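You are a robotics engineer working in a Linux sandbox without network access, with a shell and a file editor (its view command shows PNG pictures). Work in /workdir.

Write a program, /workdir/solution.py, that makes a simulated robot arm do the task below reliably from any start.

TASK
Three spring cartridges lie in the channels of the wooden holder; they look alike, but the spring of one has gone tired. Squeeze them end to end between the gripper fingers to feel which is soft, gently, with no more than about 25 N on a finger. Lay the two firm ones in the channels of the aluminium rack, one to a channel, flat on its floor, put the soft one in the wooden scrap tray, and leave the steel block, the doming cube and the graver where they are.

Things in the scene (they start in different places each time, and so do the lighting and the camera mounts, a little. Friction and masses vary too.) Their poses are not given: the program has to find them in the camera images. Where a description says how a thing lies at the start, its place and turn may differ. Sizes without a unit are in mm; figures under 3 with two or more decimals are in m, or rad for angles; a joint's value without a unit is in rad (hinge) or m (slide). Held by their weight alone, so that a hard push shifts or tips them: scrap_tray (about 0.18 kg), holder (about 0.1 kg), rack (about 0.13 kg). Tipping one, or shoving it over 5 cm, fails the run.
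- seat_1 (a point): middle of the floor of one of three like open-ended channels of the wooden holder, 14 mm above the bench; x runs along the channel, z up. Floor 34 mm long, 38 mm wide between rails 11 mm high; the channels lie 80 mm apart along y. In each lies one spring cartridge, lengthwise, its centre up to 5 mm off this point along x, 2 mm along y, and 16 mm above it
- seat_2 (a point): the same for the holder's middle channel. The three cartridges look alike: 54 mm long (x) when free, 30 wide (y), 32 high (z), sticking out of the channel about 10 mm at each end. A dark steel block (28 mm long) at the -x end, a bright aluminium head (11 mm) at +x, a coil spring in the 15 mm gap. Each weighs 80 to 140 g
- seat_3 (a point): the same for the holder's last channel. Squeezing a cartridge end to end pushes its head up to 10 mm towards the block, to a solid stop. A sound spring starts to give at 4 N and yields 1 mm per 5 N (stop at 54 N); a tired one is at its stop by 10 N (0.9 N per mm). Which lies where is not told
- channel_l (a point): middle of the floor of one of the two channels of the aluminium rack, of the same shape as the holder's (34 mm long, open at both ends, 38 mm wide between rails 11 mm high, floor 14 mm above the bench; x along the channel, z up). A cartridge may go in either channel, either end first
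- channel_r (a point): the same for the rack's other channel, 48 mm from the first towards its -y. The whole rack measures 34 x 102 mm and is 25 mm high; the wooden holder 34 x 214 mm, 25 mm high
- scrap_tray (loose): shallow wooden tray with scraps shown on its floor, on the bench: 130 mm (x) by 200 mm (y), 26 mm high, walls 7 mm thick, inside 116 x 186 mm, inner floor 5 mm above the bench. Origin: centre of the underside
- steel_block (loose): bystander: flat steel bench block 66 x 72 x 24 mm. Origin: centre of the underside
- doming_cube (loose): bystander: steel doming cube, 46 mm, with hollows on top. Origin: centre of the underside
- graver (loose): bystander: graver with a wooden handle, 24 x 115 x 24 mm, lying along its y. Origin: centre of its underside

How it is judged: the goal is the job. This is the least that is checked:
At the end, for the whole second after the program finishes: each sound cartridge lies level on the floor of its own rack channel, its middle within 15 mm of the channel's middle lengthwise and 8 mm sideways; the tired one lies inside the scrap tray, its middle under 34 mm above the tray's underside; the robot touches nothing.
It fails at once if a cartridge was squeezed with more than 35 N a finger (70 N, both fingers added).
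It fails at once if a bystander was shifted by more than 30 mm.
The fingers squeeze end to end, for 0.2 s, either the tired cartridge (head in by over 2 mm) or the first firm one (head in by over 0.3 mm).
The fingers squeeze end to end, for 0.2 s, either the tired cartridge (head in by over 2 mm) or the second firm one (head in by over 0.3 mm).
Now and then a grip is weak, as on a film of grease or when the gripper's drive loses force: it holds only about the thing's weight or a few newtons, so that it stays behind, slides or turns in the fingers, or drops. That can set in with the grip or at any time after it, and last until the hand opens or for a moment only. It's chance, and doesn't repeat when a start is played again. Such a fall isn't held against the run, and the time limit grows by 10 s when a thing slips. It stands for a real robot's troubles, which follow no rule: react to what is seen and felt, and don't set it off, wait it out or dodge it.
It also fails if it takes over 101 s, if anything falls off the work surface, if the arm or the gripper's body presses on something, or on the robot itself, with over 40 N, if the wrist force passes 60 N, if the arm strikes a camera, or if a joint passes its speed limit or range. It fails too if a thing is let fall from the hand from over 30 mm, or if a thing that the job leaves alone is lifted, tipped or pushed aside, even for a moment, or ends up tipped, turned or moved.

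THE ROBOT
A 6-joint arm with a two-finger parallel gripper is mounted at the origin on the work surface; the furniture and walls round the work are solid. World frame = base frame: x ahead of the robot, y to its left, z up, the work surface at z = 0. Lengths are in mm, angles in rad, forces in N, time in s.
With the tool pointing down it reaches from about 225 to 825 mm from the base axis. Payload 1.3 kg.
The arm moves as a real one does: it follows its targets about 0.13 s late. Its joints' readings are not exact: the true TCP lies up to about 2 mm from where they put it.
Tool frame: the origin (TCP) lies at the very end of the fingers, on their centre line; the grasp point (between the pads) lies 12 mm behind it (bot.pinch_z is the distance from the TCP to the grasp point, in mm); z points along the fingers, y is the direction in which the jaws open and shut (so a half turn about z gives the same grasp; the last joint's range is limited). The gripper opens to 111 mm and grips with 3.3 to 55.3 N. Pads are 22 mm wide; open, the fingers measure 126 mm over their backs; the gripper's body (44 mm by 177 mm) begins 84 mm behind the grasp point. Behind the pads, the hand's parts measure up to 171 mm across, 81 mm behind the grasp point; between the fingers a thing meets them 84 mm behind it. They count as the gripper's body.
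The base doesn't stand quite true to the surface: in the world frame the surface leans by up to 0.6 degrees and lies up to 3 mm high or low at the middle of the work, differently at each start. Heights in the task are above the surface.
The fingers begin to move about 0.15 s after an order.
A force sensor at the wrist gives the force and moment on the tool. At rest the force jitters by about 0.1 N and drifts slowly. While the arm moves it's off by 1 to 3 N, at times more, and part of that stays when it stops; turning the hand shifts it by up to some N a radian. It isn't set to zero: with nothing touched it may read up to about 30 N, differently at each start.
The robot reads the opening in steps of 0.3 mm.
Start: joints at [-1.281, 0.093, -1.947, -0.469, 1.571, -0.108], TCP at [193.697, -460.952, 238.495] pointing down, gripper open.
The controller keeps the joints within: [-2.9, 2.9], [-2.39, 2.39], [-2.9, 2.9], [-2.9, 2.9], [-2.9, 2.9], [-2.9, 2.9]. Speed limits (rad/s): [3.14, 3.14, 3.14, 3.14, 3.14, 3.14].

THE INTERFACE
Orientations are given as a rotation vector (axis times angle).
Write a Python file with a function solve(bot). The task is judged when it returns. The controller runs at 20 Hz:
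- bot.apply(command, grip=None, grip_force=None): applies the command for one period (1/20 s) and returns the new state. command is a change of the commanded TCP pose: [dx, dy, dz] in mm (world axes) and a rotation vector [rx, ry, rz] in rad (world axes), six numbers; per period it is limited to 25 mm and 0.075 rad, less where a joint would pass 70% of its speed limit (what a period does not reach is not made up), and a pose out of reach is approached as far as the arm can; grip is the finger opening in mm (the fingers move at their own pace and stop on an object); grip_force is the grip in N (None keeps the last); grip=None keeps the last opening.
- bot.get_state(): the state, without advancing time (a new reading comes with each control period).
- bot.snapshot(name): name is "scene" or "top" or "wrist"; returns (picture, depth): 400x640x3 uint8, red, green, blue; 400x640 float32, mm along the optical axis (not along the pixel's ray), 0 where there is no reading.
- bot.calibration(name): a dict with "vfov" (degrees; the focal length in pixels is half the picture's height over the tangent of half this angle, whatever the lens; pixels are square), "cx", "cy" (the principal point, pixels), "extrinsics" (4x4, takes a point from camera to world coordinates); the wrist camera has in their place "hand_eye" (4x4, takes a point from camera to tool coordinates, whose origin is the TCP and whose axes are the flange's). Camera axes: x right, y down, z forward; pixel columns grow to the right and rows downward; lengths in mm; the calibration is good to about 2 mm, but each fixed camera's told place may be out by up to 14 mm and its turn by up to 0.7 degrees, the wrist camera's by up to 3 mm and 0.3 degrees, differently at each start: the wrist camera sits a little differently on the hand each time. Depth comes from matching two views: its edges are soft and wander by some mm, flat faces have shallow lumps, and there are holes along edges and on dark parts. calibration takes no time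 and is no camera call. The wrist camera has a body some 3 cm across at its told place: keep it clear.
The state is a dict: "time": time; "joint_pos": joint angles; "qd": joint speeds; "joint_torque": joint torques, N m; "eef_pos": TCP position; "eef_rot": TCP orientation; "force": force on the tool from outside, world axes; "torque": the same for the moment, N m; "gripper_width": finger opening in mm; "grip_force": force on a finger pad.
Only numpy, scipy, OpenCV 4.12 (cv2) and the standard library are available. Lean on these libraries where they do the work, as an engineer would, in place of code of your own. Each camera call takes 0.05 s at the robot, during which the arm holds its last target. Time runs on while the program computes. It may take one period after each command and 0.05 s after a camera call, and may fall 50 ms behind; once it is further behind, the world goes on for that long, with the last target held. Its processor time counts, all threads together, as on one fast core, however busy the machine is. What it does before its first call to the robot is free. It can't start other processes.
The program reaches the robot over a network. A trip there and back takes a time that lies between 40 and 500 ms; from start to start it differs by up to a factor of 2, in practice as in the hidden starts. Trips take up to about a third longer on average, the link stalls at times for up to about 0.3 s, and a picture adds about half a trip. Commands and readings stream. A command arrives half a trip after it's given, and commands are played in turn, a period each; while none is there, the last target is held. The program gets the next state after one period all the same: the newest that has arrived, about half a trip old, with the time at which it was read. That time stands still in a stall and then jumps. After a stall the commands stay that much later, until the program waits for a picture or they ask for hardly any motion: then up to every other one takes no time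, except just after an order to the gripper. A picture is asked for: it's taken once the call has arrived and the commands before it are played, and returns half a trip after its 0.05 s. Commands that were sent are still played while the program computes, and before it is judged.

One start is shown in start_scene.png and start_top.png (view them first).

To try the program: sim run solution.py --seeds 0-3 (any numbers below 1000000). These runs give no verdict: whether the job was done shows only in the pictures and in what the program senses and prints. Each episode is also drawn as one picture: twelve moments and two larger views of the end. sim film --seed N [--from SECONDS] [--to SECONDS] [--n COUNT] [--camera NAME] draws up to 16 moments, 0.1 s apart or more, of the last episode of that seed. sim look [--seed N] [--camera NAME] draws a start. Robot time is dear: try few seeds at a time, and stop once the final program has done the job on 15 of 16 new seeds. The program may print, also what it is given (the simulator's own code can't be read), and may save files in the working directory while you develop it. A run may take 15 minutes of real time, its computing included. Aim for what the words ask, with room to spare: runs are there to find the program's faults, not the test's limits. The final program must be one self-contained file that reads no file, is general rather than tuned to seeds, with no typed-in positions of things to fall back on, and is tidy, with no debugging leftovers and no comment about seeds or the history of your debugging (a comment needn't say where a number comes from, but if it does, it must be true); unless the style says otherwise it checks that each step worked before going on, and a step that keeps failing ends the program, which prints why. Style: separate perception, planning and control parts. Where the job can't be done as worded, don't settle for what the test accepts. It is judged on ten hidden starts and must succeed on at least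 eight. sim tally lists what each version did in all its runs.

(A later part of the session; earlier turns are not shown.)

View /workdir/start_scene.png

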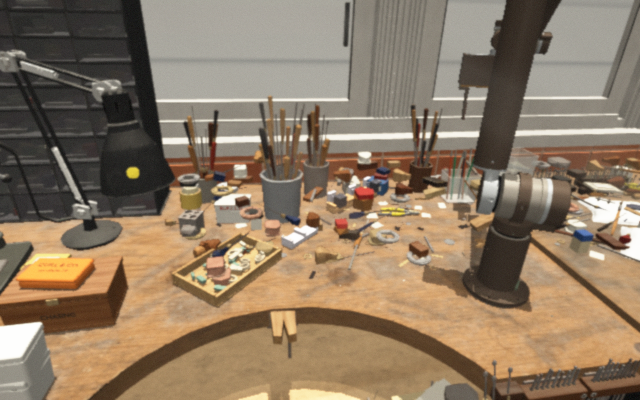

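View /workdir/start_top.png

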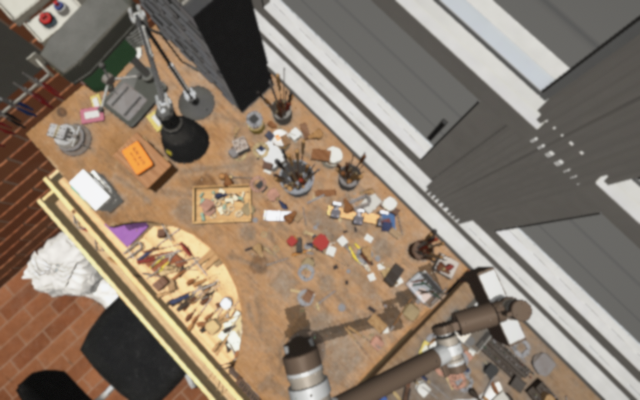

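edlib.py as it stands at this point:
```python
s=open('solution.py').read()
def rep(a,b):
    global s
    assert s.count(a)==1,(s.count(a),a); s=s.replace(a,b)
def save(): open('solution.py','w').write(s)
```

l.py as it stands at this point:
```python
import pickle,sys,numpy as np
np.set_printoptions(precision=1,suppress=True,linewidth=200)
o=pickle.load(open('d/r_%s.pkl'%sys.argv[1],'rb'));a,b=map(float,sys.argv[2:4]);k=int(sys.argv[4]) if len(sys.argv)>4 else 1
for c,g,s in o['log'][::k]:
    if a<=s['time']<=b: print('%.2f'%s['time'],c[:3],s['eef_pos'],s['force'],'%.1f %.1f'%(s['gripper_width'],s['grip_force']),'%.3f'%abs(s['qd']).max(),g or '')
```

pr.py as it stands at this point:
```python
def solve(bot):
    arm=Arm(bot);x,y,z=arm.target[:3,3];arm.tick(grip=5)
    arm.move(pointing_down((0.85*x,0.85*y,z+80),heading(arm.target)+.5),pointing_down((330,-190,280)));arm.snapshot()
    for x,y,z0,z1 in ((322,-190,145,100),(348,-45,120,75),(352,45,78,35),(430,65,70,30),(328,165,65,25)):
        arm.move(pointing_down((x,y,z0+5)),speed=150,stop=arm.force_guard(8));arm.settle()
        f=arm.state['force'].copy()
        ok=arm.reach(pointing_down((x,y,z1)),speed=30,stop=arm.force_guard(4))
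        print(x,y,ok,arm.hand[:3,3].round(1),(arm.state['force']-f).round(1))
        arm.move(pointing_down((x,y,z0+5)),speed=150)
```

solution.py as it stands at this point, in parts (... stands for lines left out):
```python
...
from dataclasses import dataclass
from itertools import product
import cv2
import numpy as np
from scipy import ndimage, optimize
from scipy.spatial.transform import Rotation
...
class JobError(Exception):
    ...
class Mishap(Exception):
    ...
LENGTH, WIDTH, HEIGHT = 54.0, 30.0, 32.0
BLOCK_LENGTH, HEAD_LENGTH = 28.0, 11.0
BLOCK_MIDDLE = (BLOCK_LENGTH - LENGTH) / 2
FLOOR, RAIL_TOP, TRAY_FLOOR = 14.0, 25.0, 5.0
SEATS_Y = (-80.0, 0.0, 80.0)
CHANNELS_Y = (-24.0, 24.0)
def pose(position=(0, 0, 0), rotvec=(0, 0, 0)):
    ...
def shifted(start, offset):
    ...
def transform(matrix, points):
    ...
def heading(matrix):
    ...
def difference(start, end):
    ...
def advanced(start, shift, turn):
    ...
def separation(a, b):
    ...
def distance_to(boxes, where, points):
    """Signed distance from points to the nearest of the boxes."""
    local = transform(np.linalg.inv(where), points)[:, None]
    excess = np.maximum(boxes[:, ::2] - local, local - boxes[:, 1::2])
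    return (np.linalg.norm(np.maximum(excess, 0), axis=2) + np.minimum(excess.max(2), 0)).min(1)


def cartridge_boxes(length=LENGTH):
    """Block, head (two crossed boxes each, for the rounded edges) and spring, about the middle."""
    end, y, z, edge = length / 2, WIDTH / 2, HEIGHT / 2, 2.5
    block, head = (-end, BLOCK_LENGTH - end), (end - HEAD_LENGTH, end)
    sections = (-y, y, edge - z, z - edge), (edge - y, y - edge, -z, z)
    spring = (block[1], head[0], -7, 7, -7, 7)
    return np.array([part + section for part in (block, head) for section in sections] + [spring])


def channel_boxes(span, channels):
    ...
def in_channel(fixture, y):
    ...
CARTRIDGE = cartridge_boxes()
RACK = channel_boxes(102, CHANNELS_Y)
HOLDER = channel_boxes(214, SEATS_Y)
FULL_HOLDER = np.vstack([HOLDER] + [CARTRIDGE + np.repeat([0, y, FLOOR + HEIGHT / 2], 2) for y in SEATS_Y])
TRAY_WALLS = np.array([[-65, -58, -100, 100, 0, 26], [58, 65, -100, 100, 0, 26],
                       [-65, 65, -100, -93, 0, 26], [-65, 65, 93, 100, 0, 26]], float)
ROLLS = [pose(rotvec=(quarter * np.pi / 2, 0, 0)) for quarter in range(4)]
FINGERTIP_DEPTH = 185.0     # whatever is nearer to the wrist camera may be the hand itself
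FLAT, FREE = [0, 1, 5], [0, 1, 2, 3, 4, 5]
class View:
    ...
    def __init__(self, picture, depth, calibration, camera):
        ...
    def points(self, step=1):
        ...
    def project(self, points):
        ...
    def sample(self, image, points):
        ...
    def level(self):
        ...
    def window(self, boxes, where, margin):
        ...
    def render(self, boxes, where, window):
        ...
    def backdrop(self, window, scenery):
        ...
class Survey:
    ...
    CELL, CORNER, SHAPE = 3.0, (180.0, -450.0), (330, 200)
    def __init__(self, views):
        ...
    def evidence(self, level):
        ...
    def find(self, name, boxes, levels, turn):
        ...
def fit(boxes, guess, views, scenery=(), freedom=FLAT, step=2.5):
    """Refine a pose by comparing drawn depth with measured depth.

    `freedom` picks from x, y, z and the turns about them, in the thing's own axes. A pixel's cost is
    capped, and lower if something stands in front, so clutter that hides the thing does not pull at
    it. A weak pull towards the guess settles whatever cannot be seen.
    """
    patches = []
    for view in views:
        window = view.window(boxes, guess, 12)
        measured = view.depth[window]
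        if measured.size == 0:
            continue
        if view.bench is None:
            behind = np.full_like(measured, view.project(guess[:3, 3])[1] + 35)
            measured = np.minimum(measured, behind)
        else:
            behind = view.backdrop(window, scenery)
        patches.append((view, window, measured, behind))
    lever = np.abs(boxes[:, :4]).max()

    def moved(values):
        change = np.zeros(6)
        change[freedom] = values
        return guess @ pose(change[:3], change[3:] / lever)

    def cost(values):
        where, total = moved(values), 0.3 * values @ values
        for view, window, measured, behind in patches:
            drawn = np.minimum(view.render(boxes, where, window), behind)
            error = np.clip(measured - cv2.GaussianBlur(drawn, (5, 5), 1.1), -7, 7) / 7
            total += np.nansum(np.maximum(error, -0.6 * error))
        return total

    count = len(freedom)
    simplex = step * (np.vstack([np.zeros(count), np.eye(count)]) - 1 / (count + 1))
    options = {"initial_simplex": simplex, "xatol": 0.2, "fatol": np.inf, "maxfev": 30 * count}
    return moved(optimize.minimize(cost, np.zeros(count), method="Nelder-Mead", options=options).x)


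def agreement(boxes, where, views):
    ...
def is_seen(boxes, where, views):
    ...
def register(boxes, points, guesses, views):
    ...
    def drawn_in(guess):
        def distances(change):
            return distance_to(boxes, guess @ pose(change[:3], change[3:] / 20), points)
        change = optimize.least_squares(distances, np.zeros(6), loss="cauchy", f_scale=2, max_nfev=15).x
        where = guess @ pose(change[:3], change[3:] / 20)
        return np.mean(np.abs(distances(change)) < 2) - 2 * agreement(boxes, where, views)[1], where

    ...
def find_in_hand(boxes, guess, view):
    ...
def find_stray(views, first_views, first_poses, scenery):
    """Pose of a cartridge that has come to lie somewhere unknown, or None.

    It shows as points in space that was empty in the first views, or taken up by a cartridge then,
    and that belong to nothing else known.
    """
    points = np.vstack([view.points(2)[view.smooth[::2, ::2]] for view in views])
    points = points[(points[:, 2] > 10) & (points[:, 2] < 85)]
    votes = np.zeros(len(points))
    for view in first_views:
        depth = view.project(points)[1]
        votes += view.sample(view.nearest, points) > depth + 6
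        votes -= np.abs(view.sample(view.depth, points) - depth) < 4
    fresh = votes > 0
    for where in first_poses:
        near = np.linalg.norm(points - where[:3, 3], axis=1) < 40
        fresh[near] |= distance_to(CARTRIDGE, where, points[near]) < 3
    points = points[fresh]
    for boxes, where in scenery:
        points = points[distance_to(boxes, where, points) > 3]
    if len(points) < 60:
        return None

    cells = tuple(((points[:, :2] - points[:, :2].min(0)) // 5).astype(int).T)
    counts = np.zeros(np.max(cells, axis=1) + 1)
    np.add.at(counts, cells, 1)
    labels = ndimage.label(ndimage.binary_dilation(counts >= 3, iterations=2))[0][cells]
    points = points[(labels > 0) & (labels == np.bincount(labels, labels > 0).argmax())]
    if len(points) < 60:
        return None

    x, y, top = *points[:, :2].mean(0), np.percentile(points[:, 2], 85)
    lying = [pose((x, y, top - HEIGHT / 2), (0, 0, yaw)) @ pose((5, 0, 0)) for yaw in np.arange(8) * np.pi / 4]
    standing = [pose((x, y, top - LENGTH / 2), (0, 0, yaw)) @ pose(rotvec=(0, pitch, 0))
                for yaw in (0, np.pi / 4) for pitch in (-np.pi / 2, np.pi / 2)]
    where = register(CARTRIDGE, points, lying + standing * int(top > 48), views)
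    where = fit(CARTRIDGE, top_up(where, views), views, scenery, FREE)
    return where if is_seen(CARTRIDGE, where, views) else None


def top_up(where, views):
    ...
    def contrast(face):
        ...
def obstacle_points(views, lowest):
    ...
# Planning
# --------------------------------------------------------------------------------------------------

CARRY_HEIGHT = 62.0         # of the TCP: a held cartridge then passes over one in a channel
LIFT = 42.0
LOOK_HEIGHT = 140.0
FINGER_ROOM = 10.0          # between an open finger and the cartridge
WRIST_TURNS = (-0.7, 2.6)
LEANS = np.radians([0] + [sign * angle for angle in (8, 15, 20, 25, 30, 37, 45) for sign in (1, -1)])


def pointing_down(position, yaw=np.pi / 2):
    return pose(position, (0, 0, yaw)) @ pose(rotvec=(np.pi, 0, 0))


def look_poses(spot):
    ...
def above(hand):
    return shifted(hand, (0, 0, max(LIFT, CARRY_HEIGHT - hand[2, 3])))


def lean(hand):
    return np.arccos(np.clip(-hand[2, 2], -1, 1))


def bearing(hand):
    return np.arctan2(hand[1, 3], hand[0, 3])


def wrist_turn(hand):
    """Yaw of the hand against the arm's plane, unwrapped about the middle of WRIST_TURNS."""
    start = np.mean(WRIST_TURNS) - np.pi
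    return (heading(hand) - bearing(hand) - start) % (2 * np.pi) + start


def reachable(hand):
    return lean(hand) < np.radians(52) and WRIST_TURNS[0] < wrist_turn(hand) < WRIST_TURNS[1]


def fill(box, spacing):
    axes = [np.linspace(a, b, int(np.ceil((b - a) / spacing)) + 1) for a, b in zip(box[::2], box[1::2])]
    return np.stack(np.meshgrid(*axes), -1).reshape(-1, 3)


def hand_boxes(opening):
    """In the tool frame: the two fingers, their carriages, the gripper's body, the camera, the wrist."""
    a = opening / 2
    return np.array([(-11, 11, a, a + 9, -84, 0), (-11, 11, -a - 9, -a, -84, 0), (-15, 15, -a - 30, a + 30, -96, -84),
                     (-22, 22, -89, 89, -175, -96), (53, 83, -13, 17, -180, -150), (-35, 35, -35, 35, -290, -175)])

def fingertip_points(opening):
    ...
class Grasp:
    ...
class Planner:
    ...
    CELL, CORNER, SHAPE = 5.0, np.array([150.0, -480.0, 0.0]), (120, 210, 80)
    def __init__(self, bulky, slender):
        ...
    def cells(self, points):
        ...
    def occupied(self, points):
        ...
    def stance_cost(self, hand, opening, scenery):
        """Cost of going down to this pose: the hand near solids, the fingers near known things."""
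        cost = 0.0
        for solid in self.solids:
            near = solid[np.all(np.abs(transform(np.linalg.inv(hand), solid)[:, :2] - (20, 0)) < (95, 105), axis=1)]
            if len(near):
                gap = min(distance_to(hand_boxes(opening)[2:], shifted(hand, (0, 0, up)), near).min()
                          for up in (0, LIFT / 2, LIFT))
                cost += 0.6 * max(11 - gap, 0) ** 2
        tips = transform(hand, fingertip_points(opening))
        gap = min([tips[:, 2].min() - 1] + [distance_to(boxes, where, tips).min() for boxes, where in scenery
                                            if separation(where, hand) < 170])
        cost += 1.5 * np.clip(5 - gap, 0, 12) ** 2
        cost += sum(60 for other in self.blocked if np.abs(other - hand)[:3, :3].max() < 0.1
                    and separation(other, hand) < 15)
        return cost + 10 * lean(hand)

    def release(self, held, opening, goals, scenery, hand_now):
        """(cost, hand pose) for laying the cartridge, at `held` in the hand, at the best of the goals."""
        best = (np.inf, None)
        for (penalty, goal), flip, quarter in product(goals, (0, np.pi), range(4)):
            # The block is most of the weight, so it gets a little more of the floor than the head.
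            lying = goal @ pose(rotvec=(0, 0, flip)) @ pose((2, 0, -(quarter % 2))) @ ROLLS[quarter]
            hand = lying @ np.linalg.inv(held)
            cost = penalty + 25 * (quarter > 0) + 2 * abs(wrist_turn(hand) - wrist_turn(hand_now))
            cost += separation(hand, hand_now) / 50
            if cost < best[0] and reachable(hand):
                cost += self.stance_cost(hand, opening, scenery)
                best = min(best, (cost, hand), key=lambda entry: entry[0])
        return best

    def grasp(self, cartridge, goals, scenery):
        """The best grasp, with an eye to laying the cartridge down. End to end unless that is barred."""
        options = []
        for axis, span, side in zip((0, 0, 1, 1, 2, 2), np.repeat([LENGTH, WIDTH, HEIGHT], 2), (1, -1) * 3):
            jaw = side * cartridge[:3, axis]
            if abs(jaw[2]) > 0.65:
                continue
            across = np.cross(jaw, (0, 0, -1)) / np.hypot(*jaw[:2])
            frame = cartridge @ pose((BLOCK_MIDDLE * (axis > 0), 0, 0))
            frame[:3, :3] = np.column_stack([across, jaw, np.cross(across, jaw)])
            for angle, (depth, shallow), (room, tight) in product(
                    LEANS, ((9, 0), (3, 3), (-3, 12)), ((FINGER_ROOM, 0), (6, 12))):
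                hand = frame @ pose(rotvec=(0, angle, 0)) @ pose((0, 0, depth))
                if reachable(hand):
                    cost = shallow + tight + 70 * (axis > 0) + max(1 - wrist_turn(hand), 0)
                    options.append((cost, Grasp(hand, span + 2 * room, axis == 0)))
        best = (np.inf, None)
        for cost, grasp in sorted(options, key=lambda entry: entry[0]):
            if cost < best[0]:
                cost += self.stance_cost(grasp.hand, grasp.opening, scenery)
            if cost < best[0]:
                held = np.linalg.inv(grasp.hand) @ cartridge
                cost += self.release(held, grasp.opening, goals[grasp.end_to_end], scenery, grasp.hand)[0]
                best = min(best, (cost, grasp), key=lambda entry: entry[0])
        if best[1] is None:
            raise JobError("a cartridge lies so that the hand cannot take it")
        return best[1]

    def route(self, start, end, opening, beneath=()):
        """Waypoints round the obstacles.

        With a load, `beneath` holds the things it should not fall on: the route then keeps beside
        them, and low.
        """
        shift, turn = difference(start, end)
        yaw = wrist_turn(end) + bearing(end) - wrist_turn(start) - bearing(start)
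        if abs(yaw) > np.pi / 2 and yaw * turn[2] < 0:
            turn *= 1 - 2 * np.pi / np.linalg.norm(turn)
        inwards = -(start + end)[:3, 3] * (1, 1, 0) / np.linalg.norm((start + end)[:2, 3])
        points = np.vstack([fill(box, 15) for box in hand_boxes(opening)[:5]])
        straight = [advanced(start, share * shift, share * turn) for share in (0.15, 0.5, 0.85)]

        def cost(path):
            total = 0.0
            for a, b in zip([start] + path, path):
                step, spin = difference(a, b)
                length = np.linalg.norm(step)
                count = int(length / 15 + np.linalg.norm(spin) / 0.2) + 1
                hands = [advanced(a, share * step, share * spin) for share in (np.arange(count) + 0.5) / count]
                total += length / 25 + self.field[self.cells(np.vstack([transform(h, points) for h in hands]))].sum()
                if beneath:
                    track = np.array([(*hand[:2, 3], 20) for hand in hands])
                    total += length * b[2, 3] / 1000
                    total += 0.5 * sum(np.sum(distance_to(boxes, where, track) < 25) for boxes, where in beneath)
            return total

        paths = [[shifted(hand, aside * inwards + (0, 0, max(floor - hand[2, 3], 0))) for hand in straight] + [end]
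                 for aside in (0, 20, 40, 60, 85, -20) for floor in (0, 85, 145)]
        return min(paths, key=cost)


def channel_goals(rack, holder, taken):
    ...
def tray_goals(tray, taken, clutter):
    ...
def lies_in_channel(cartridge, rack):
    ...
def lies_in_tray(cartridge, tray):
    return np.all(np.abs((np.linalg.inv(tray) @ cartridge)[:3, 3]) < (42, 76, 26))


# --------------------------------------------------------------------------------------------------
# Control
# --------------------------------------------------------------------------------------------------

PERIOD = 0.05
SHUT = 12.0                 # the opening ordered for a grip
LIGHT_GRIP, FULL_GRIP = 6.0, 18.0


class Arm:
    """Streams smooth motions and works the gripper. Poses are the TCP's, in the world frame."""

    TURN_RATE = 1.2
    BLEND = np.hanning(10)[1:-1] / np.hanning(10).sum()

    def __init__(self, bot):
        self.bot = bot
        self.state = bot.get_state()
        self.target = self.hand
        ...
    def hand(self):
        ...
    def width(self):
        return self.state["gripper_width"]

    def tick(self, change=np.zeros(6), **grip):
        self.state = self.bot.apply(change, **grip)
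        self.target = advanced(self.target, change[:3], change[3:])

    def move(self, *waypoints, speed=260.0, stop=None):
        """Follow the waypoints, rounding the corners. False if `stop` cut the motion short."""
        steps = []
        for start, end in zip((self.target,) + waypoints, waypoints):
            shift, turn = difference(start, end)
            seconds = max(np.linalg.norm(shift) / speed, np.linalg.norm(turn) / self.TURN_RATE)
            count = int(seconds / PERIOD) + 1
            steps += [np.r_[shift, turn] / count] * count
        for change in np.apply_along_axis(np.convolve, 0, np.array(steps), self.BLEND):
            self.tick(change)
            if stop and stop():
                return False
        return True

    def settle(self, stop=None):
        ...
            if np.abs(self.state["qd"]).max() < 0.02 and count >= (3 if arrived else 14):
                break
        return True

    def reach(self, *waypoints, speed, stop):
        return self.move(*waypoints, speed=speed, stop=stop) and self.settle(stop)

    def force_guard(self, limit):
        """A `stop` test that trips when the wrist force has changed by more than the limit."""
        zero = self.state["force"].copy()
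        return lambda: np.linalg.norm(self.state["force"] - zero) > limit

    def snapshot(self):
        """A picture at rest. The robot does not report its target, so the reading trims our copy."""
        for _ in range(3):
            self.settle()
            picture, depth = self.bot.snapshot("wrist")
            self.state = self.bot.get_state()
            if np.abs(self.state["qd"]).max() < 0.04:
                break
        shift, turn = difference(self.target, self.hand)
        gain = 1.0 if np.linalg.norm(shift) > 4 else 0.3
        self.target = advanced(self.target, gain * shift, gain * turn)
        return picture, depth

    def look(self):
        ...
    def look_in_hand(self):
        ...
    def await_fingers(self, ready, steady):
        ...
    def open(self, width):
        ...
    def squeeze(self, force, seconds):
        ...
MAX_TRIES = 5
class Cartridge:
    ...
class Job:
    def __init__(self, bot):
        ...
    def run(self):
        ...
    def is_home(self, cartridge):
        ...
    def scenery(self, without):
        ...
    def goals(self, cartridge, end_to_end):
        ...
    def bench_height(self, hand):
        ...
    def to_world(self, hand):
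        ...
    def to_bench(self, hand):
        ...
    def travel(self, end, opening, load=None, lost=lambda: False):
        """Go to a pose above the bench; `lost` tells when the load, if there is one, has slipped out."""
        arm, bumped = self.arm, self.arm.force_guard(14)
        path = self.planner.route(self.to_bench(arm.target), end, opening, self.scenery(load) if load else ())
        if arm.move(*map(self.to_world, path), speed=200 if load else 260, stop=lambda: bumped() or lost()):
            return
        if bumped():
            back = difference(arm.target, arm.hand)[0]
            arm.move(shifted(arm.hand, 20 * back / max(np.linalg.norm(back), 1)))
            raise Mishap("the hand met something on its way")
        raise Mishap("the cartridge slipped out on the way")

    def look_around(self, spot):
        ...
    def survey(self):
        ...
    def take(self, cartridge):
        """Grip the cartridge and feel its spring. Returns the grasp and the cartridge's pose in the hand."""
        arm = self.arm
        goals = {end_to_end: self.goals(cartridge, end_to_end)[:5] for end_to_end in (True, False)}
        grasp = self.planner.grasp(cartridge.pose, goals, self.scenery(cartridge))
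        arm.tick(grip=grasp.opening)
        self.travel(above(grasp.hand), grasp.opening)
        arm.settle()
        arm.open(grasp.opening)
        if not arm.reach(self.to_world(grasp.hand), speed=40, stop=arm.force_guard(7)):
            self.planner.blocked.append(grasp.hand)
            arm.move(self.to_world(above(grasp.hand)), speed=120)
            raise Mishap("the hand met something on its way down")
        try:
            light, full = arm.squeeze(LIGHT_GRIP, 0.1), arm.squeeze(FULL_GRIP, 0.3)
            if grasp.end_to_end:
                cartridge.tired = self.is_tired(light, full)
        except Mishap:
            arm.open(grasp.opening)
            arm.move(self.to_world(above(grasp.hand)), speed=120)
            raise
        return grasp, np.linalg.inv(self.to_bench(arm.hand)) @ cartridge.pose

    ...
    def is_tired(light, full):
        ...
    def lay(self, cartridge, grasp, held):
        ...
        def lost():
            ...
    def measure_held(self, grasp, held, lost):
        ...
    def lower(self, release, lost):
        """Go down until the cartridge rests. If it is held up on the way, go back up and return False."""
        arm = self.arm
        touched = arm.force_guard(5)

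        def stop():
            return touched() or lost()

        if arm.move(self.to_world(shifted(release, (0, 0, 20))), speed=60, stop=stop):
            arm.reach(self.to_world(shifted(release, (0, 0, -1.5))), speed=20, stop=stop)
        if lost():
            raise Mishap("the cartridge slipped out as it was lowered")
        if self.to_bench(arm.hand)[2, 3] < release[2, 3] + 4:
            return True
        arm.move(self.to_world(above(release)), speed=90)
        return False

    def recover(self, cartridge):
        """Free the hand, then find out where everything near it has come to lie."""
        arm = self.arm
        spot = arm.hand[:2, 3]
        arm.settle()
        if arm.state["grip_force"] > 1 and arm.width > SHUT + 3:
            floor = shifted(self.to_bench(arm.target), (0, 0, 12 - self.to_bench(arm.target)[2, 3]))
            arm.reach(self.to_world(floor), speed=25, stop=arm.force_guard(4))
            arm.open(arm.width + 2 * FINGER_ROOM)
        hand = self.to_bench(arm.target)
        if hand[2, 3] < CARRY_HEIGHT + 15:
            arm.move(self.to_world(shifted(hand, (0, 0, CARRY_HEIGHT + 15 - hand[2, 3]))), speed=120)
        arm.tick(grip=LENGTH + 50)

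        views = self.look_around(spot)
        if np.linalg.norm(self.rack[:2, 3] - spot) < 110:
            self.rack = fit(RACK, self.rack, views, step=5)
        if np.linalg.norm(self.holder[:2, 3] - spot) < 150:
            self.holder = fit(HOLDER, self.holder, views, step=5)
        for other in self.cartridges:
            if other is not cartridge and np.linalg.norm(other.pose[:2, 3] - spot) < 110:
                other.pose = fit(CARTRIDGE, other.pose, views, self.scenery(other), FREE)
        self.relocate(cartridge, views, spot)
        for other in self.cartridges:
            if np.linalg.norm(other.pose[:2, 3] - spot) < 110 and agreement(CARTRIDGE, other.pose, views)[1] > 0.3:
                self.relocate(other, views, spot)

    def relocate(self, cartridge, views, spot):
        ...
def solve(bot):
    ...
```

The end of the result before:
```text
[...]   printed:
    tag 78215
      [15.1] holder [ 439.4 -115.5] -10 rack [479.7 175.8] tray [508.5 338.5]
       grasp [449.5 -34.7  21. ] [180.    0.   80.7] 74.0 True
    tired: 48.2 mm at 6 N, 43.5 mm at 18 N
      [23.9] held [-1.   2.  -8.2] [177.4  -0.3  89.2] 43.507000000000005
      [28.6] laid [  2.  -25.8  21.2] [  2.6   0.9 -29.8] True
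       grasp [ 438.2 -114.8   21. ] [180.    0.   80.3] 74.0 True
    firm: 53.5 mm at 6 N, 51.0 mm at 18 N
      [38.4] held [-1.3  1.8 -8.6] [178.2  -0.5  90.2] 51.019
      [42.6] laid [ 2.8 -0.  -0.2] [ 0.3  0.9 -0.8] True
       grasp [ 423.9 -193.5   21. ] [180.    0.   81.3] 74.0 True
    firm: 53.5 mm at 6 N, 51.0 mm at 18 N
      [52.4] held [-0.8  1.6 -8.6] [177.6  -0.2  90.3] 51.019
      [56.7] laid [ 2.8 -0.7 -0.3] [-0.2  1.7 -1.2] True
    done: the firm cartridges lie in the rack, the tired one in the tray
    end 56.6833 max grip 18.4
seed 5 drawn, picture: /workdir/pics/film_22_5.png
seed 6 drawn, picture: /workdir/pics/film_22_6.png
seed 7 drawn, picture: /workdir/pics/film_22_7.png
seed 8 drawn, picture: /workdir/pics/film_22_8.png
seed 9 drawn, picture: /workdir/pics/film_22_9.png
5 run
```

```bash
cd /workdir; cat > inj.py <<'E'

# ---- development only: stage losses by letting go from a low height
_travel=Job.travel; _done=set()
def _inj(s,end,opening,load=None,lost=lambda:False):
    k=s.cartridges.index(load) if load else None
    if k in PLAN and k not in _done:
        _done.add(k); ref,off,rv=PLAN[k]; arm=s.arm
        held=np.linalg.inv(s.to_bench(arm.target))@shifted(load.pose,(0,0,LIFT))
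        base=getattr(s,ref); base=pose(base[:3,3],(0,0,(heading(base)+np.pi/2)%np.pi-np.pi/2))
        c=base@pose(off,(0,0,np.radians(rv[2])))@pose(rotvec=(0,np.radians(rv[1]),0))@pose(rotvec=(np.radians(rv[0]),0,0))
        h=c@np.linalg.inv(held)
        _travel(s,shifted(h,(0,0,35)),opening); arm.reach(s.to_world(h),speed=50,stop=arm.force_guard(6))
        arm.open(70); arm.move(s.to_world(shifted(h,(0,0,50))),speed=120); arm.tick(grip=SHUT)
        for _ in range(8): arm.tick()
        print('   STAGED',_sh(c)); raise Mishap('staged loss')
    return _travel(s,end,opening,load,lost)
Job.travel=_inj
E
mk(){ (cat solution.py dev.py; echo "PLAN=$1"; cat inj.py) > run.py; sim run run.py --seeds $2; }
mk "{0:('rack',(-55,-85,38),(0,0,55)),1:('rack',(5,-5,58),(0,0,-20))}" 3
mk "{0:('holder',(-50,45,38),(0,0,5)),1:('rack',(-70,0,40),(-55,0,0))}" 4
mk "{0:('rack',(-60,0,44),(0,-55,0))}" 7
```

```text
seed 3: ran (88.42 s, 2.92 s of it while the program computed)
  peaks (forces smoothed over 0.04 s; joint_speed as a share of its limit): {'wrist_N': 11.67, 'joint_speed': 0.43}
  printed:
    tag 79704
      [16.4] holder [ 438.2 -147. ] -1 rack [435.  152.1] tray [497.1 354.2]
       grasp [439.  -66.3  21. ] [180.    0.   89.9] 74.0 True
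    firm: 53.8 mm at 6 N, 51.0 mm at 18 N
       STAGED [371.3  73.4  38. ] [ 0.   0.  48.9]
    27.0 s: staged loss
      [30.3] found [364.7  72.9  16.1] [-0.5  1.9 46.1] [63.3  2.3]
       grasp [364.5  72.7   7.1] [-178.1    0.   136.1] 74.0 True
    firm: 54.1 mm at 6 N, 51.6 mm at 18 N
      [38.9] held [-0.2  0.5 -8.5] [178.8   1.6  90.9] 51.645
      [43.5] laid [ 3.3  0.3 -0.1] [-0.7  0.9  0.8] True
       grasp [ 436.5 -145.9   21. ] [180.    0.   89.1] 74.0 True
    firm: 53.8 mm at 6 N, 51.0 mm at 18 N
       STAGED [439.9 146.2  58. ] [  0.    0.  -26.5]
    55.2 s: staged loss
      [58.3] found [429.3 130.7  34.4] [22.4 -1.  -3.9] [91.8  3.3]
       grasp [429.5 130.7  25.4] [179.    0.   86.1] 74.0 True
    firm: 53.8 mm at 6 N, 51.0 mm at 18 N
      [65.6] held [ 0.1  0.4 -9.2] [-156.1   -0.2   90.9] 51.019
      [70.3] laid [ 2.9 -0.   0.1] [ 0.2  0.3 -1. ] True
       grasp [ 431.7 -227.2   21.3] [180.   15.   89.3] 74.0 True
    tired: 48.5 mm at 6 N, 43.8 mm at 18 N
      [81.9] held [ 0.5  0.3 -8.5] [-165.7    0.2   91.8] 43.82000000000001
      [87.0] laid [ 1.6 26.5 21.3] [ 2.1  0.3 29.6] True
    done: the firm cartridges lie in the rack, the tired one in the tray
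    end 86.9583 max grip 18.4
seed 3 drawn, picture: /workdir/pics/film_23_3.png
1 run
seed 4: stopped at 49.40 s: the force at the wrist passed 60 N (49.4 s, 2.26 s of it while the program computed)
  peaks (forces smoothed over 0.04 s; joint_speed as a share of its limit): {'wrist_N': 61.03, 'joint_speed': 0.37}
  printed:
    tag 97263
      [15.5] holder [ 451.5 -138.9] -2 rack [459.  137.5] tray [471.8 319.7]
       grasp [453.2 -56.9  21. ] [180.    0.   87.8] 74.0 True
    firm: 53.8 mm at 6 N, 51.3 mm at 18 N
       STAGED [402.9 -92.5  38. ] [0.  0.  3.3]
    25.1 s: staged loss
      [27.9] found [454.7 -46.7 -15.4] [ 3.2 -1.7 10.1] [24.8  0. ]
       grasp [454.6 -44.4 -24.1] [178.2 -15.  100.6] 74.0 True
    32.9 s: the hand met something on its way down
      [36.7] found [454.5 -46.6 -16.5] [ 2.3 -0.3  9.7] [26.4  0. ]
       grasp [454.3 -45.3 -25.4] [179.7  -8.   99.8] 74.0 True
    41.7 s: the hand met something on its way down
      [45.3] found [454.5 -46.6 -16.6] [ 2.2 -0.1  9.8] [25.5  0. ]
       grasp [454.1 -44.3 -25.3] [179.9 -15.   99.8] 74.0 True
seed 4 drawn, picture: /workdir/pics/film_24_4.png
1 run
seed 7: ran (73.88 s, 2.19 s of it while the program computed)
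  peaks (forces smoothed over 0.04 s; joint_speed as a share of its limit): {'wrist_N': 6.01, 'joint_speed': 0.7}
  printed:
    tag 78689
      [15.9] holder [ 457.4 -126.4] -6 rack [458.8 163.5] tray [469.3 357.8]
       grasp [462.8 -46.9  21. ] [180.    0.   84.2] 74.0 True
    firm: 53.5 mm at 6 N, 51.0 mm at 18 N
       STAGED [399.1 158.1  44. ] [  0.  -55.    5.2]
    26.4 s: staged loss
      [30.8] found [439.3 134.2  27.3] [-21.4 -18.3  15.2] [90.   3.9]
       grasp [440.4 133.4  24.6] [160.6  18.9  98.7] 74.0 True
    firm: 53.8 mm at 6 N, 51.0 mm at 18 N
      [37.8] held [ 0.1  0.1 -2.6] [174.6   0.6  91. ] 51.019
      [42.0] laid [ 2.6  0.8 -0.4] [-1.5  0.9  0.7] True
       grasp [ 462.8 -126.3   33. ] [180.    0.   86.1] 74.0 True
    tired: 47.9 mm at 6 N, 43.5 mm at 18 N
      [53.0] held [ 0.4 -0.   3.8] [178.5   0.3  90.1] 43.507000000000005
      [57.5] laid [ 1.8 51.8 21.1] [ 1.7  0.5 28.3] True
       grasp [ 445.7 -209.1   21.3] [180.  15.  83.] 74.0 True
    firm: 53.5 mm at 6 N, 51.0 mm at 18 N
      [68.1] held [ 0.3 -0.3 -7.9] [-165.    -0.4   89.9] 51.019
      [72.4] laid [ 2.5 -0.2 -0.5] [-0.5  1.9 -0.6] True
    done: the firm cartridges lie in the rack, the tired one in the tray
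    end 72.4417 max grip 18.5
seed 7 drawn, picture: /workdir/pics/film_25_7.png
1 run
```

```bash
cd /workdir; cat > ed4.py <<'E'
from edlib import *
import edlib
rep('''    return moved(optimize.minimize(cost, np.zeros(count), method="Nelder-Mead", options=options).x)
''','''    bounds = [(-3.5 * step, 3.5 * step)] * count
    return moved(optimize.minimize(cost, np.zeros(count), method="Nelder-Mead", bounds=bounds, options=options).x)
''')
rep("    it. A weak pull towards the guess settles whatever cannot be seen.","    it. A weak pull towards the guess settles whatever cannot be seen; `step` sets how far it may go.")
rep('''        return np.mean(np.abs(distances(change)) < 2) - 2 * agreement''','''        return np.mean(np.abs(distances(change)) < 2) - 2 * agreement''')
rep("    return where if is_seen(CARTRIDGE, where, views) else None","    return where if where[2, 3] > 11 and is_seen(CARTRIDGE, where, views) else None")
rep('''        tips = transform(hand, fingertip_points(opening))
''','''        tips = transform(hand, fingertip_points(opening))
        if tips[:, 2].min() < 2:
            return np.inf
''')
a=edlib.s.index("    def move(self, *waypoints");b=edlib.s.index("    def force_guard")
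rep(edlib.s[a:b],'''    def steps(self, waypoints, speed):
        """One command per period along the waypoints, with the corners rounded."""
        steps = []
        for start, end in zip([self.target, *waypoints], waypoints):
            shift, turn = difference(start, end)
            seconds = max(np.linalg.norm(shift) / speed, np.linalg.norm(turn) / self.TURN_RATE)
            count = int(seconds / PERIOD) + 1
            steps += [np.r_[shift, turn] / count] * count
        return np.apply_along_axis(np.convolve, 0, np.array(steps), self.BLEND)

    def move(self, *waypoints, speed=260.0, stop=lambda: False):
        """Move through free space. False if `stop` cut the motion short."""
        for change in self.steps(waypoints, speed):
            self.tick(change)
            if stop():
                return False
        return True

    def settle(self, stop=lambda: False):
        """Hold until the readings show the arm at rest. False if `stop` cut the wait short."""
        for count in range(30):
            self.tick()
            if stop():
                return False
            arrived = np.linalg.norm(self.state["eef_pos"] - self.target[:3, 3]) < 2.5
            if np.abs(self.state["qd"]).max() < 0.02 and count >= (3 if arrived else 14):
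                break
        return True

    def feel(self, end, speed, stop):
        """Move where contact may come, and only while readings arrive. False if `stop` tripped."""
        for change in self.steps([end], speed):
            read_at = self.state["time"]
            self.tick(change)
            for _ in range(20):
                if self.state["time"] > read_at:
                    break
                self.tick()
            if stop():
                break
        else:
            if self.settle(stop):
                return True
        self.give_way()
        return False

    def give_way(self):
        """Take the target straight back to where the hand was last read, so that it stops pressing."""
        shift = self.state["eef_pos"] - self.target[:3, 3]
        count = int(np.linalg.norm(shift) / 10) + 1
        for _ in range(count):
            self.tick(np.r_[shift / count, 0, 0, 0])

    def trim(self):
        """At rest, correct our copy of the robot's target, which it does not report. True if far out."""
        shift, turn = difference(self.target, self.hand)
        far_out = np.linalg.norm(shift) > 4 or np.linalg.norm(turn) > 0.04
        gain = 1.0 if far_out else 0.3
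        self.target = advanced(self.target, gain * shift, gain * turn)
        return far_out

''')
rep('''"""A picture at rest. The robot does not report its target, so the reading trims our copy."""''','''"""A picture at rest; afterwards `state` is the one in which it was taken."""''')
rep('''        shift, turn = difference(self.target, self.hand)
        gain = 1.0 if np.linalg.norm(shift) > 4 else 0.3
        self.target = advanced(self.target, gain * shift, gain * turn)
        return picture''','''        self.trim()
        return picture''')
rep('''            back = difference(arm.target, arm.hand)[0]
            arm.move(shifted(arm.hand, 20 * back / max(np.linalg.norm(back), 1)))
''','''            arm.give_way()
''')
rep('''        arm.open(grasp.opening)
        if not arm.reach(self.to_world(grasp.hand), speed=40, stop=arm.force_guard(7)):
''','''        arm.open(grasp.opening)
        if not arm.feel(self.to_world(grasp.hand), 32, arm.force_guard(5)):
''')
rep('''        self.travel(above(grasp.hand), grasp.opening)
        arm.settle()
''','''        self.travel(above(grasp.hand), grasp.opening)
        arm.settle()
        if np.linalg.norm(arm.state["eef_pos"] - arm.target[:3, 3]) > 4:
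            arm.snapshot()
            arm.move(self.to_world(above(grasp.hand)))
            arm.settle()
''')
rep('''        if arm.move(self.to_world(shifted(release, (0, 0, 20))), speed=60, stop=stop):
            arm.reach(self.to_world(shifted(release, (0, 0, -1.5))), speed=20, stop=stop)
''','''        arm.feel(self.to_world(shifted(release, (0, 0, -1.5))), 24, stop)
''')
rep("arm.reach(self.to_world(floor), speed=25, stop=arm.force_guard(4))","arm.feel(self.to_world(floor), 24, arm.force_guard(4))")
rep('''    def trim(self):
        """At rest, correct our copy of the robot's target, which it does not report. True if far out."""
        shift, turn = difference(self.target, self.hand)
        far_out = np.linalg.norm(shift) > 4 or np.linalg.norm(turn) > 0.04
        gain = 1.0 if far_out else 0.3
        self.target = advanced(self.target, gain * shift, gain * turn)
        return far_out
''','''    def trim(self):
        """At rest, correct our copy of the robot's target, which it does not report."""
        shift, turn = difference(self.target, self.hand)
        gain = 1.0 if np.linalg.norm(shift) > 4 or np.linalg.norm(turn) > 0.04 else 0.3
        self.target = advanced(self.target, gain * shift, gain * turn)
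''')
rep('''            arm.snapshot()
            arm.move''','''            arm.settle()
            arm.trim()
            arm.move''')
save()
E
python3 ed4.py; sed -i 's/arm.reach(s.to_world(h),speed=50,stop=arm.force_guard(6))/arm.feel(s.to_world(h),35,arm.force_guard(6))/' inj.py
cat > inj2.py <<'E'

# ---- development only: stand the first cartridge on end
_take=Job.take; _n=[]
def _stand(s,c):
    if _n: return _take(s,c)
    _n.append(1); arm=s.arm
    base=c.pose@pose((BLOCK_MIDDLE,0,0))
    h=pointing_down(base[:3,3],heading(c.pose))@pose(rotvec=(0,np.radians(45),0))@pose((0,0,-8))
    held=np.linalg.inv(h)@c.pose; arm.tick(grip=46)
    s.travel(above(h),46); arm.settle(); arm.feel(s.to_world(h),30,arm.force_guard(5)); arm.squeeze(18,.2)
    arm.move(s.to_world(above(h)),speed=80)
    goal=pose((s.rack[0,3]-55,s.rack[1,3]-20,29),(0,0,0.2))@pose(rotvec=(0,-np.pi/2,0)); r=goal@np.linalg.inv(held); print('lean',np.degrees(lean(r)))
    s.travel(above(r),46); arm.settle(); arm.feel(s.to_world(r),30,arm.force_guard(5)); arm.open(50); arm.move(s.to_world(shifted(r,(0,0,50))),speed=100); c.tired=False
    raise Mishap('staged standing')
Job.take=_stand
E
mk(){ (cat solution.py dev.py; echo "PLAN=$1"; cat inj.py) > run.py; sim run run.py --seeds $2; }
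mk "{0:('holder',(-50,45,38),(0,0,5)),1:('rack',(-70,0,40),(-55,0,0))}" 4
cat solution.py dev.py inj2.py > run.py; sim run run.py --seeds 8
```

```text
seed 4: stopped at 101.01 s: out of time (101.01 s, 3.34 s of it while the program computed)
  peaks (forces smoothed over 0.04 s; joint_speed as a share of its limit): {'wrist_N': 7.87, 'joint_speed': 0.56}
  printed:
    tag 97263
      [15.4] holder [ 451.5 -138.7] -2 rack [459.  137.6] tray [471.8 319.7]
       grasp [453.4 -57.6  21. ] [180.    0.   86.6] 74.0 True
    firm: 53.5 mm at 6 N, 51.0 mm at 18 N
       STAGED [402.8 -92.3  38. ] [0.  0.  3.3]
    25.9 s: staged loss
      [28.7] found [395.7 -90.9  16. ] [-0.1 -0.7  2.9] [92.   2.4]
       grasp [382.7 -91.6   6.8] [179.9   0.    2.9] 50.0 False
      [39.2] held [14.3  0.9 -9.5] [178.9  -2.1   0.6] 30.048000000000002
      [43.9] laid [ -2.8 109.3  -8.7] [-1.9 -0.2  0.3] False
       grasp [470.2 270.4  12.3] [179.8   0.   84.3] 74.0 True
    firm: 53.5 mm at 6 N, 51.0 mm at 18 N
      [52.4] held [ 2.1  0.5 -9.3] [177.9  -0.8  90.2] 51.019
      [56.8] laid [3.  1.1 0.4] [-0.2 -0.3 -1.2] True
       grasp [ 456.6 -138.1   27.8] [178.2  15.   86.3] 74.0 True
    firm: 54.1 mm at 6 N, 51.3 mm at 18 N
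       STAGED [389.4 144.9  40. ] [-55.   0.  -6.]
    69.1 s: staged loss
      [73.0] found [383.4 157.1  14.1] [ 0.5  1.4 -3.1] [95.1  0.4]
       grasp [383.3 156.3  11.2] [-178.5   15.    87.3] 74.0 True
    firm: 53.8 mm at 6 N, 51.0 mm at 18 N
      [81.2] held [-1.2  0.7 -2.7] [-166.8    0.2   90.2] 51.019
      [85.4] laid [ 1.3  0.2 -1.5] [-2.2  0.6 -1.3] True
       grasp [ 451.2 -218.9   21.3] [180.   15.   90.4] 74.0 True
    tired: 48.5 mm at 6 N, 43.8 mm at 18 N
      [96.4] held [-1.4  0.4 -8.7] [-166.    -0.8   91.6] 43.82000000000001
seed 4 drawn, picture: /workdir/pics/film_26_4.png
1 run
seed 8: ran (74.53 s, 1.65 s of it while the program computed)
  peaks (forces smoothed over 0.04 s; joint_speed as a share of its limit): {'wrist_N': 6.78, 'joint_speed': 0.7}
  printed:
    tag 69818
      [15.6] holder [ 411.1 -141.4] -7 rack [453.6 138.3] tray [476.6 349.1]
    22.9 s: the grip did not build up to 18 N
      [28.7] found [417.1 -63.   29.8] [-0.7 -0.6 -6.6] [94.2  1.7]
       grasp [417.2 -63.   20.8] [179.4   0.   83.4] 74.0 True
    firm: 53.5 mm at 6 N, 51.0 mm at 18 N
      [36.8] held [-0.1 -0.4 -8.7] [177.9  -0.7  90.1] 51.019
      [41.2] laid [ 3.2  0.7 -0.3] [-0.9  0.8 -0.4] True
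       grasp [ 408.3 -142.    20.8] [-179.3    8.    83.2] 74.0 True
    tired: 48.5 mm at 6 N, 43.8 mm at 18 N
      [52.6] held [-0.3 -0.3 -8.7] [-173.2    0.5   89.9] 43.82000000000001
      [57.8] laid [ 2.7 50.4 21.2] [ 2.1  1.6 -0.4] True
       grasp [ 405.9 -226.2   21.5] [180.   20.   82.1] 74.0 True
    firm: 53.5 mm at 6 N, 51.0 mm at 18 N
      [68.8] held [ 0.4 -0.7 -8.2] [-161.2   -0.7   89. ] 51.019
      [73.1] laid [ 2.2 -0.3  0.3] [-0.5  0.5 -0.9] True
    done: the firm cartridges lie in the rack, the tired one in the tray
    end 73.0833 max grip 20.0
seed 8 drawn, picture: /workdir/pics/film_27_8.png
1 run
```

```bash
cd /workdir; python3 l.py 69818 20.6 29 3; python3 - <<'E'
import pickle,numpy as np
o=pickle.load(open('/workdir/d/r_69818.pkl','rb'))
for c,g,s in o['log']:
    if abs(s['qd']).max()>1.7: print(s['time'],s['qd'].round(1),s['joint_pos'].round(2),c.round(2))
E
```

```text
20.79 [0. 0. 0.] [425.2 -76.5  65.8] [0.2 0.1 4.7] 46.0 0.0 0.001 
20.94 [0. 0. 0.] [425.2 -76.5  65.8] [0.3 0.4 4.9] 46.0 0.0 0.001 
21.08 [0. 0. 0.] [425.2 -76.5  65.8] [0.1 0.4 4.9] 46.0 0.0 0.007 {'grip': 12.0, 'grip_force': 18}
21.23 [0. 0. 0.] [425.2 -76.5  65.8] [0.1 0.2 4.7] 46.0 0.0 0.001 
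21.37 [0. 0. 0.] [425.2 -76.5  65.8] [-0.1  0.2  5. ] 39.4 0.0 0.001 
21.53 [0. 0. 0.] [425.2 -76.5  65.8] [0.1 0.2 4.7] 16.0 0.0 0.002 
21.69 [0. 0. 0.] [425.2 -76.5  65.8] [0.3 0.4 4.8] 12.2 0.0 0.001 
21.82 [0. 0. 0.] [425.2 -76.5  65.8] [0.1 0.2 4.9] 11.9 0.0 0.001 
21.98 [0. 0. 0.] [425.2 -76.5  65.8] [0.2 0.4 4.8] 11.9 0.0 0.001 
22.12 [0. 0. 0.] [425.2 -76.5  65.8] [0.2 0.1 4.8] 11.9 0.0 0.001 
22.27 [0. 0. 0.] [425.2 -76.5  65.8] [0.1 0.3 4.8] 11.9 0.0 0.001 
22.43 [0. 0. 0.] [425.2 -76.5  65.8] [0.1 0.1 4.8] 11.9 0.0 0.001 
22.59 [0. 0. 0.] [425.2 -76.5  65.8] [0.1 0.  4.8] 11.9 0.0 0.001 
22.73 [0. 0. 0.] [425.2 -76.5  65.8] [0.  0.2 4.9] 11.9 0.0 0.001 
22.88 [0. 0. 0.] [425.2 -76.5  65.8] [-0.   0.2  4.7] 11.9 0.0 0.001 
23.03 [0. 0. 0.] [425.2 -76.5  65.8] [0.1 0.1 5. ] 11.9 0.0 0.001 
23.18 [0. 0. 0.] [425.2 -76.5  65.8] [0.1 0.1 4.7] 11.9 0.0 0.002 
23.34 [0. 0. 0.] [425.2 -76.5  65.8] [0.1 0.2 4.9] 11.9 0.0 0.001 
23.48 [0. 0. 0.] [425.2 -76.5  65.8] [0.3 0.4 4.9] 11.9 0.0 0.001 
23.64 [0. 0. 0.] [425.2 -76.5  65.8] [0.1 0.2 4.8] 11.9 0.0 0.001 
23.79 [0.  0.  1.7] [425.2 -76.5  65.8] [0.2 0.4 4.9] 11.9 0.0 0.001 
23.94 [0.  0.  5.2] [425.2 -76.5  65.8] [0.  0.1 4.9] 11.9 0.0 0.002 
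24.09 [0.  0.  5.2] [427.4 -77.5  77. ] [-0.6 -0.2  6.4] 11.9 0.0 0.418 
24.23 [0.  0.  1.7] [427.6 -77.8  91.1] [0.3 0.8 4.4] 11.9 0.0 0.569 
24.38 [0. 0. 0.] [427.7 -77.8 105.7] [-0.7  0.5  5.1] 11.9 0.0 0.373 {'grip': 104.0}
24.54 [-0.1 -0.1  3.2] [426.9 -77.4 109.7] [0.1 0.2 4.8] 11.9 0.0 0.118 
24.68 [-0.2 -0.2 10. ] [426.  -77.  109.7] [0.5 0.1 3.5] 18.5 0.0 0.345 
24.82 [-0.2 -0.3  8.1] [425.9 -76.1 118.5] [-0.7 -0.5  4.3] 38.2 0.0 1.378 
24.98 [-0.3 -0.4  1.3] [420.9 -76.6 143. ] [0.6 0.8 4.9] 64.8 0.0 2.117 
25.12 [-0.3 -0.4  0. ] [420.3 -77.5 161.4] [ 0.8 -0.2  4.4] 87.3 0.0 1.964 
25.28 [-0.3 -0.4  0. ] [418.6 -78.1 166.9] [1.9 0.4 5.6] 103.0 0.0 1.546 
25.44 [-0.3 -0.4  0. ] [417.1 -79.5 166.5] [1.9 0.6 4.8] 103.9 0.0 1.323 
25.59 [-0.3 -0.4  0. ] [415.7 -81.7 165.9] [0.6 0.6 3.8] 103.9 0.0 1.143 
25.74 [-0.3 -0.4  0. ] [414.6 -83.  165.5] [-0.   0.5  5.4] 103.9 0.0 1.010 
25.87 [-0.3 -0.4 -0.1] [413.7 -83.9 165.3] [0.6 0.  5.7] 103.9 0.0 0.941 
26.04 [-0.3 -0.3 -0.7] [412.5 -85.2 165.1] [1.9 1.6 4.2] 103.9 0.0 0.867 
26.06 [-0.2 -0.2 -0.7] [412.4 -85.4 165.1] [1.5 1.3 5.2] 103.9 0.0 0.857 
26.34 [-0.  -0.  -0.1] [412.3 -84.4 167.2] [0.5 1.7 4.7] 103.9 0.0 0.163 
26.48 [0. 0. 0.] [413.1 -86.2 166.6] [0.9 1.3 4.7] 103.9 0.0 0.523 
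26.63 [0. 0. 0.] [413.5 -84.7 164.8] [1.  1.8 4.3] 103.9 0.0 0.178 
26.77 [0. 0. 0.] [415.1 -84.7 165.4] [0.4 1.8 4.7] 103.9 0.0 0.052 
26.93 [0. 0. 0.] [416.3 -86.7 166. ] [0.3 1.1 4.8] 103.9 0.0 0.023 
27.09 [0. 0. 0.] [416.9 -87.4 166.2] [0.5 0.7 4.6] 103.9 0.0 0.013 
27.47 [-0.7 -0.4 -0.2] [417.2 -87.8 166.4] [0.7 1.2 4.7] 103.9 0.0 0.003 
27.62 [-5.  -2.9 -1.7] [417.3 -87.8 166.4] [0.5 1.1 4.5] 103.9 0.0 0.001 
27.77 [-8.6 -4.9 -2.8] [415.8 -90.1 165.6] [1.1 1.9 4.8] 103.9 0.0 0.180 
27.91 [-7.9 -4.5 -2.6] [399.8 -98.6 159.4] [0.6 0.6 5.2] 103.9 0.0 0.406 
28.05 [-3.3 -1.9 -1.1] [ 376.6 -112.1  152. ] [-0.8  1.3  4.6] 103.9 0.0 0.475 
28.21 [-0.2 -0.1 -0. ] [ 352.5 -126.9  144.5] [0.6 0.7 5. ] 103.9 0.0 0.427 
28.37 [0. 0. 0.] [ 341.7 -133.4  141.5] [0.5 1.1 3.8] 103.9 0.0 0.155 
28.52 [0. 0. 0.] [ 340.2 -133.4  141.3] [0.8 0.9 4.2] 103.9 0.0 0.019 
17.1417 [ 0.2  0.7 -0.4 -1.8  0.1  1.4] [-0.67  0.11 -2.73 -1.59  1.96 -1.2 ] [ 2.32  4.32 -0.02  0.02 -0.02 -0.05]
17.1833 [ 0.2  0.8 -0.4 -1.9  0.1  1.4] [-0.67  0.14 -2.75 -1.67  1.96 -1.14] [ 2.31  4.3  -0.31  0.02 -0.02 -0.05]
17.2417 [ 0.2  1.  -0.4 -2.1  0.   1.5] [-0.65  0.19 -2.77 -1.79  1.97 -1.06] [ 2.26  4.21 -1.34  0.02 -0.02 -0.05]
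17.2917 [ 0.3  1.1 -0.4 -2.1 -0.   1.5] [-0.64  0.24 -2.79 -1.89  1.97 -0.98] [ 2.18  4.06 -3.21  0.02 -0.02 -0.05]
17.3333 [ 0.3  1.1 -0.3 -2.2 -0.1  1.5] [-0.63  0.29 -2.81 -1.98  1.97 -0.92] [ 2.07  3.86 -5.62  0.02 -0.02 -0.05]
17.3833 [ 0.3  1.2 -0.3 -2.2 -0.1  1.4] [-0.61  0.35 -2.82 -2.09  1.96 -0.85] [ 1.96  3.66 -8.04  0.02 -0.02 -0.04]
17.4417 [ 0.3  1.3 -0.2 -2.2 -0.2  1.3] [-0.59  0.42 -2.84 -2.22  1.95 -0.77] [ 1.88  3.51 -9.91  0.02 -0.02 -0.04]
17.475 [ 0.3  1.4 -0.2 -2.2 -0.2  1.2] [-0.58  0.47 -2.84 -2.29  1.94 -0.73] [ 1.790e+00  3.330e+00 -1.064e+01  1.000e-02 -2.000e-02 -4.000e-02]
17.5333 [ 0.3  1.5 -0.1 -2.2 -0.2  1.1] [-0.56  0.55 -2.85 -2.42  1.93 -0.66] [ 1.61  3.   -9.9   0.01 -0.01 -0.04]
17.5917 [ 0.3  1.7 -0.1 -2.2 -0.2  1. ] [-0.55  0.65 -2.86 -2.55  1.92 -0.6 ] [ 1.3   2.43 -8.03  0.01 -0.01 -0.03]
17.6 [ 0.3  1.7 -0.  -2.2 -0.3  1. ] [-0.54  0.66 -2.86 -2.57  1.92 -0.59] [ 0.91  1.7  -5.61  0.01 -0.01 -0.02]
17.6 [ 0.3  1.7 -0.  -2.2 -0.3  1. ] [-0.54  0.66 -2.86 -2.57  1.92 -0.59] [ 0.52  0.97 -3.19  0.   -0.   -0.01]
24.8917 [-0.1 -1.5 -0.   1.9  0.2 -0.7] [-0.44  0.65 -2.76 -2.49  1.84 -0.42] [-0.25 -0.32  5.67 -0.02  0.02  0.05]
24.9333 [-0.1 -1.6 -0.   2.   0.2 -0.8] [-0.45  0.59 -2.76 -2.4   1.84 -0.45] [-0.26 -0.34  3.22 -0.02  0.02  0.05]
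24.9833 [-0.1 -1.6  0.2  2.1  0.1 -0.9] [-0.45  0.51 -2.75 -2.3   1.85 -0.49] [-0.27 -0.35  1.34 -0.02  0.02  0.05]
25.0417 [-0.1 -1.5  0.2  2.2  0.1 -1. ] [-0.46  0.42 -2.74 -2.18  1.86 -0.54] [-0.28 -0.36  0.3  -0.02  0.02  0.05]
25.0917 [-0.1 -1.3  0.3  2.1  0.2 -1.1] [-0.46  0.35 -2.73 -2.07  1.87 -0.59] [-0.28 -0.36  0.   -0.02  0.02  0.05]
25.125 [-0.1 -1.2  0.3  2.   0.1 -1.1] [-0.47  0.31 -2.72 -2.    1.87 -0.63] [-0.28 -0.36  0.   -0.02  0.02  0.05]
25.1917 [-0.1 -0.9  0.3  1.8  0.1 -1.2] [-0.47  0.24 -2.7  -1.88  1.88 -0.71] [-0.28 -0.36  0.   -0.02  0.02  0.05]
```

```bash
cd /workdir; cat > fk.py <<'E'
import pickle,glob,numpy as np
from scipy.spatial.transform import Rotation as R
S=[l[2] for f in glob.glob('d/r_*.pkl') for l in pickle.load(open(f,'rb'))['log'][::10]]
q=np.array([s['joint_pos'] for s in S]);p=np.array([s['eef_pos'] for s in S]);z=R.from_rotvec([s['eef_rot'] for s in S]).as_matrix()[:,:,2]
er=np.c_[np.cos(q[:,0]),np.sin(q[:,0]),0*q[:,0]];et=np.c_[-er[:,1],er[:,0],0*q[:,0]];ez=np.array([0,0,1.])+0*er
d=lambda a:er*np.sin(a)[:,None]+ez*np.cos(a)[:,None]
a1=q[:,1];a2=a1-q[:,2];a3=a2+q[:,3]
A=np.stack([ez,er,et,d(a1),d(a2),d(a3),z],-1).reshape(-1,7);x=np.linalg.lstsq(A,p.ravel(),rcond=None)[0]
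print(x.round(1),np.abs(A@x-p.ravel()).max(),np.abs((d(a3)*z).sum(1)).max(),q.min(0).round(2),q.max(0).round(2))
E
python3 fk.py
```

```text
[206.    0.   53.7 410.6 337.3 158.2 223.8] 5.684341886080801e-13 1.2524703496552547e-15 [-1.29 -0.29 -2.83 -2.89  0.92 -2.37] [ 0.75  1.11 -1.5  -0.23  1.97 -0.11]
```

```bash
cd /workdir; cat > ed5.py <<'E'
from edlib import *
import edlib
a=edlib.s.index("def bearing(hand)");b=edlib.s.index("def fill(box")
rep(edlib.s[a:b],'''def reachable(hand):
    _, _, elbow, pitch, _, turn = joint_angles(hand)
    return lean(hand) < np.radians(52) and -2.65 < elbow < -0.5 and abs(pitch) < 2.3 and abs(turn) < 2.65


def wrist_turn(hand):
    return joint_angles(hand)[5]


''')
rep("WRIST_TURNS = (-0.7, 2.6)\n","")
rep('''def cartridge_boxes(''','''def joint_angles(hand):
    """The arm's joint angles, elbow up, for a TCP pose. The lengths were fitted to its readings."""
    shoulder, offset, upper, fore, link, tool = 206.0, 53.7, 410.6, 337.3, 158.2, 223.8
    across, along = hand[:3, 0], hand[:3, 2]
    wrist = hand[:3, 3] - tool * along
    base = np.arctan2(wrist[1], wrist[0]) - np.arcsin(min(offset / np.hypot(*wrist[:2]), 1))
    outward, sideways = np.array([np.cos(base), np.sin(base), 0]), np.array([-np.sin(base), np.cos(base), 0])
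    slope = np.arctan2(-along[2], along @ outward)
    axis = np.sin(slope) * outward + (0, 0, np.cos(slope))
    r, h = wrist @ outward - link * np.sin(slope), wrist[2] - link * np.cos(slope) - shoulder
    bend = np.arccos(np.clip((r * r + h * h - upper ** 2 - fore ** 2) / (2 * upper * fore), -1, 1))
    lift = np.arctan2(r, h) - np.arctan2(fore * np.sin(bend), upper + fore * np.cos(bend))
    turn = np.arctan2(-hand[:3, 1] @ axis, across @ axis)
    return np.array([base, lift, -bend, slope - lift - bend, np.arccos(-along @ sideways), turn])


def cartridge_boxes(''')
rep("max(1 - wrist_turn(hand), 0)","2 * max(wrist_turn(hand) + 1, 0)")
rep('''        yaw = wrist_turn(end) + bearing(end) - wrist_turn(start) - bearing(start)
''','''        joints = joint_angles(end) - joint_angles(start)
        yaw = joints[0] - joints[5]
''')
rep('''            cost = penalty + 25 * (quarter > 0) + 2 * abs(wrist_turn(hand) - wrist_turn(hand_now))
            cost += separation(hand, hand_now) / 50
            if cost < best[0] and reachable(hand):
                cost += self''','''            cost = penalty + 25 * (quarter > 0) + separation(hand, hand_now) / 50
            if cost < best[0] and reachable(hand):
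                cost += 2 * abs(wrist_turn(hand) - turn_now) + self''')
rep('''        best = (np.inf, None)
        for (penalty''','''        best, turn_now = (np.inf, None), wrist_turn(hand_now)
        for (penalty''')
rep('''    _, _, elbow, pitch, _, turn = joint_angles(hand)
    return lean(hand) < np.radians(52) and -2.65''','''    if lean(hand) > np.radians(52):
        return False
    _, _, elbow, pitch, _, turn = joint_angles(hand)
    return -2.65''')
rep('''            seconds = max(np.linalg.norm(shift) / speed, np.linalg.norm(turn) / self.TURN_RATE)
''','''            swing = np.abs(joint_angles(end) - joint_angles(start)).max()
            seconds = max(np.linalg.norm(shift) / speed, np.linalg.norm(turn) / self.TURN_RATE, swing / self.JOINT_RATE)
''')
rep("    TURN_RATE = 1.2\n","    TURN_RATE, JOINT_RATE = 1.2, 1.4\n")
save()
E
python3 ed5.py; cat >> fk.py <<'E'
from solution import *
print(np.abs(np.array([joint_angles(pose(s['eef_pos'],s['eef_rot'])) for s in S])-q).max(0).round(3))
E
python3 fk.py
```

```text
[206.    0.   53.7 410.6 337.3 158.2 223.8] 5.684341886080801e-13 1.2524703496552547e-15 [-1.29 -0.29 -2.83 -2.89  0.92 -2.37] [ 0.75  1.11 -1.5  -0.23  1.97 -0.11]
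[0. 0. 0. 0. 0. 0.]
```

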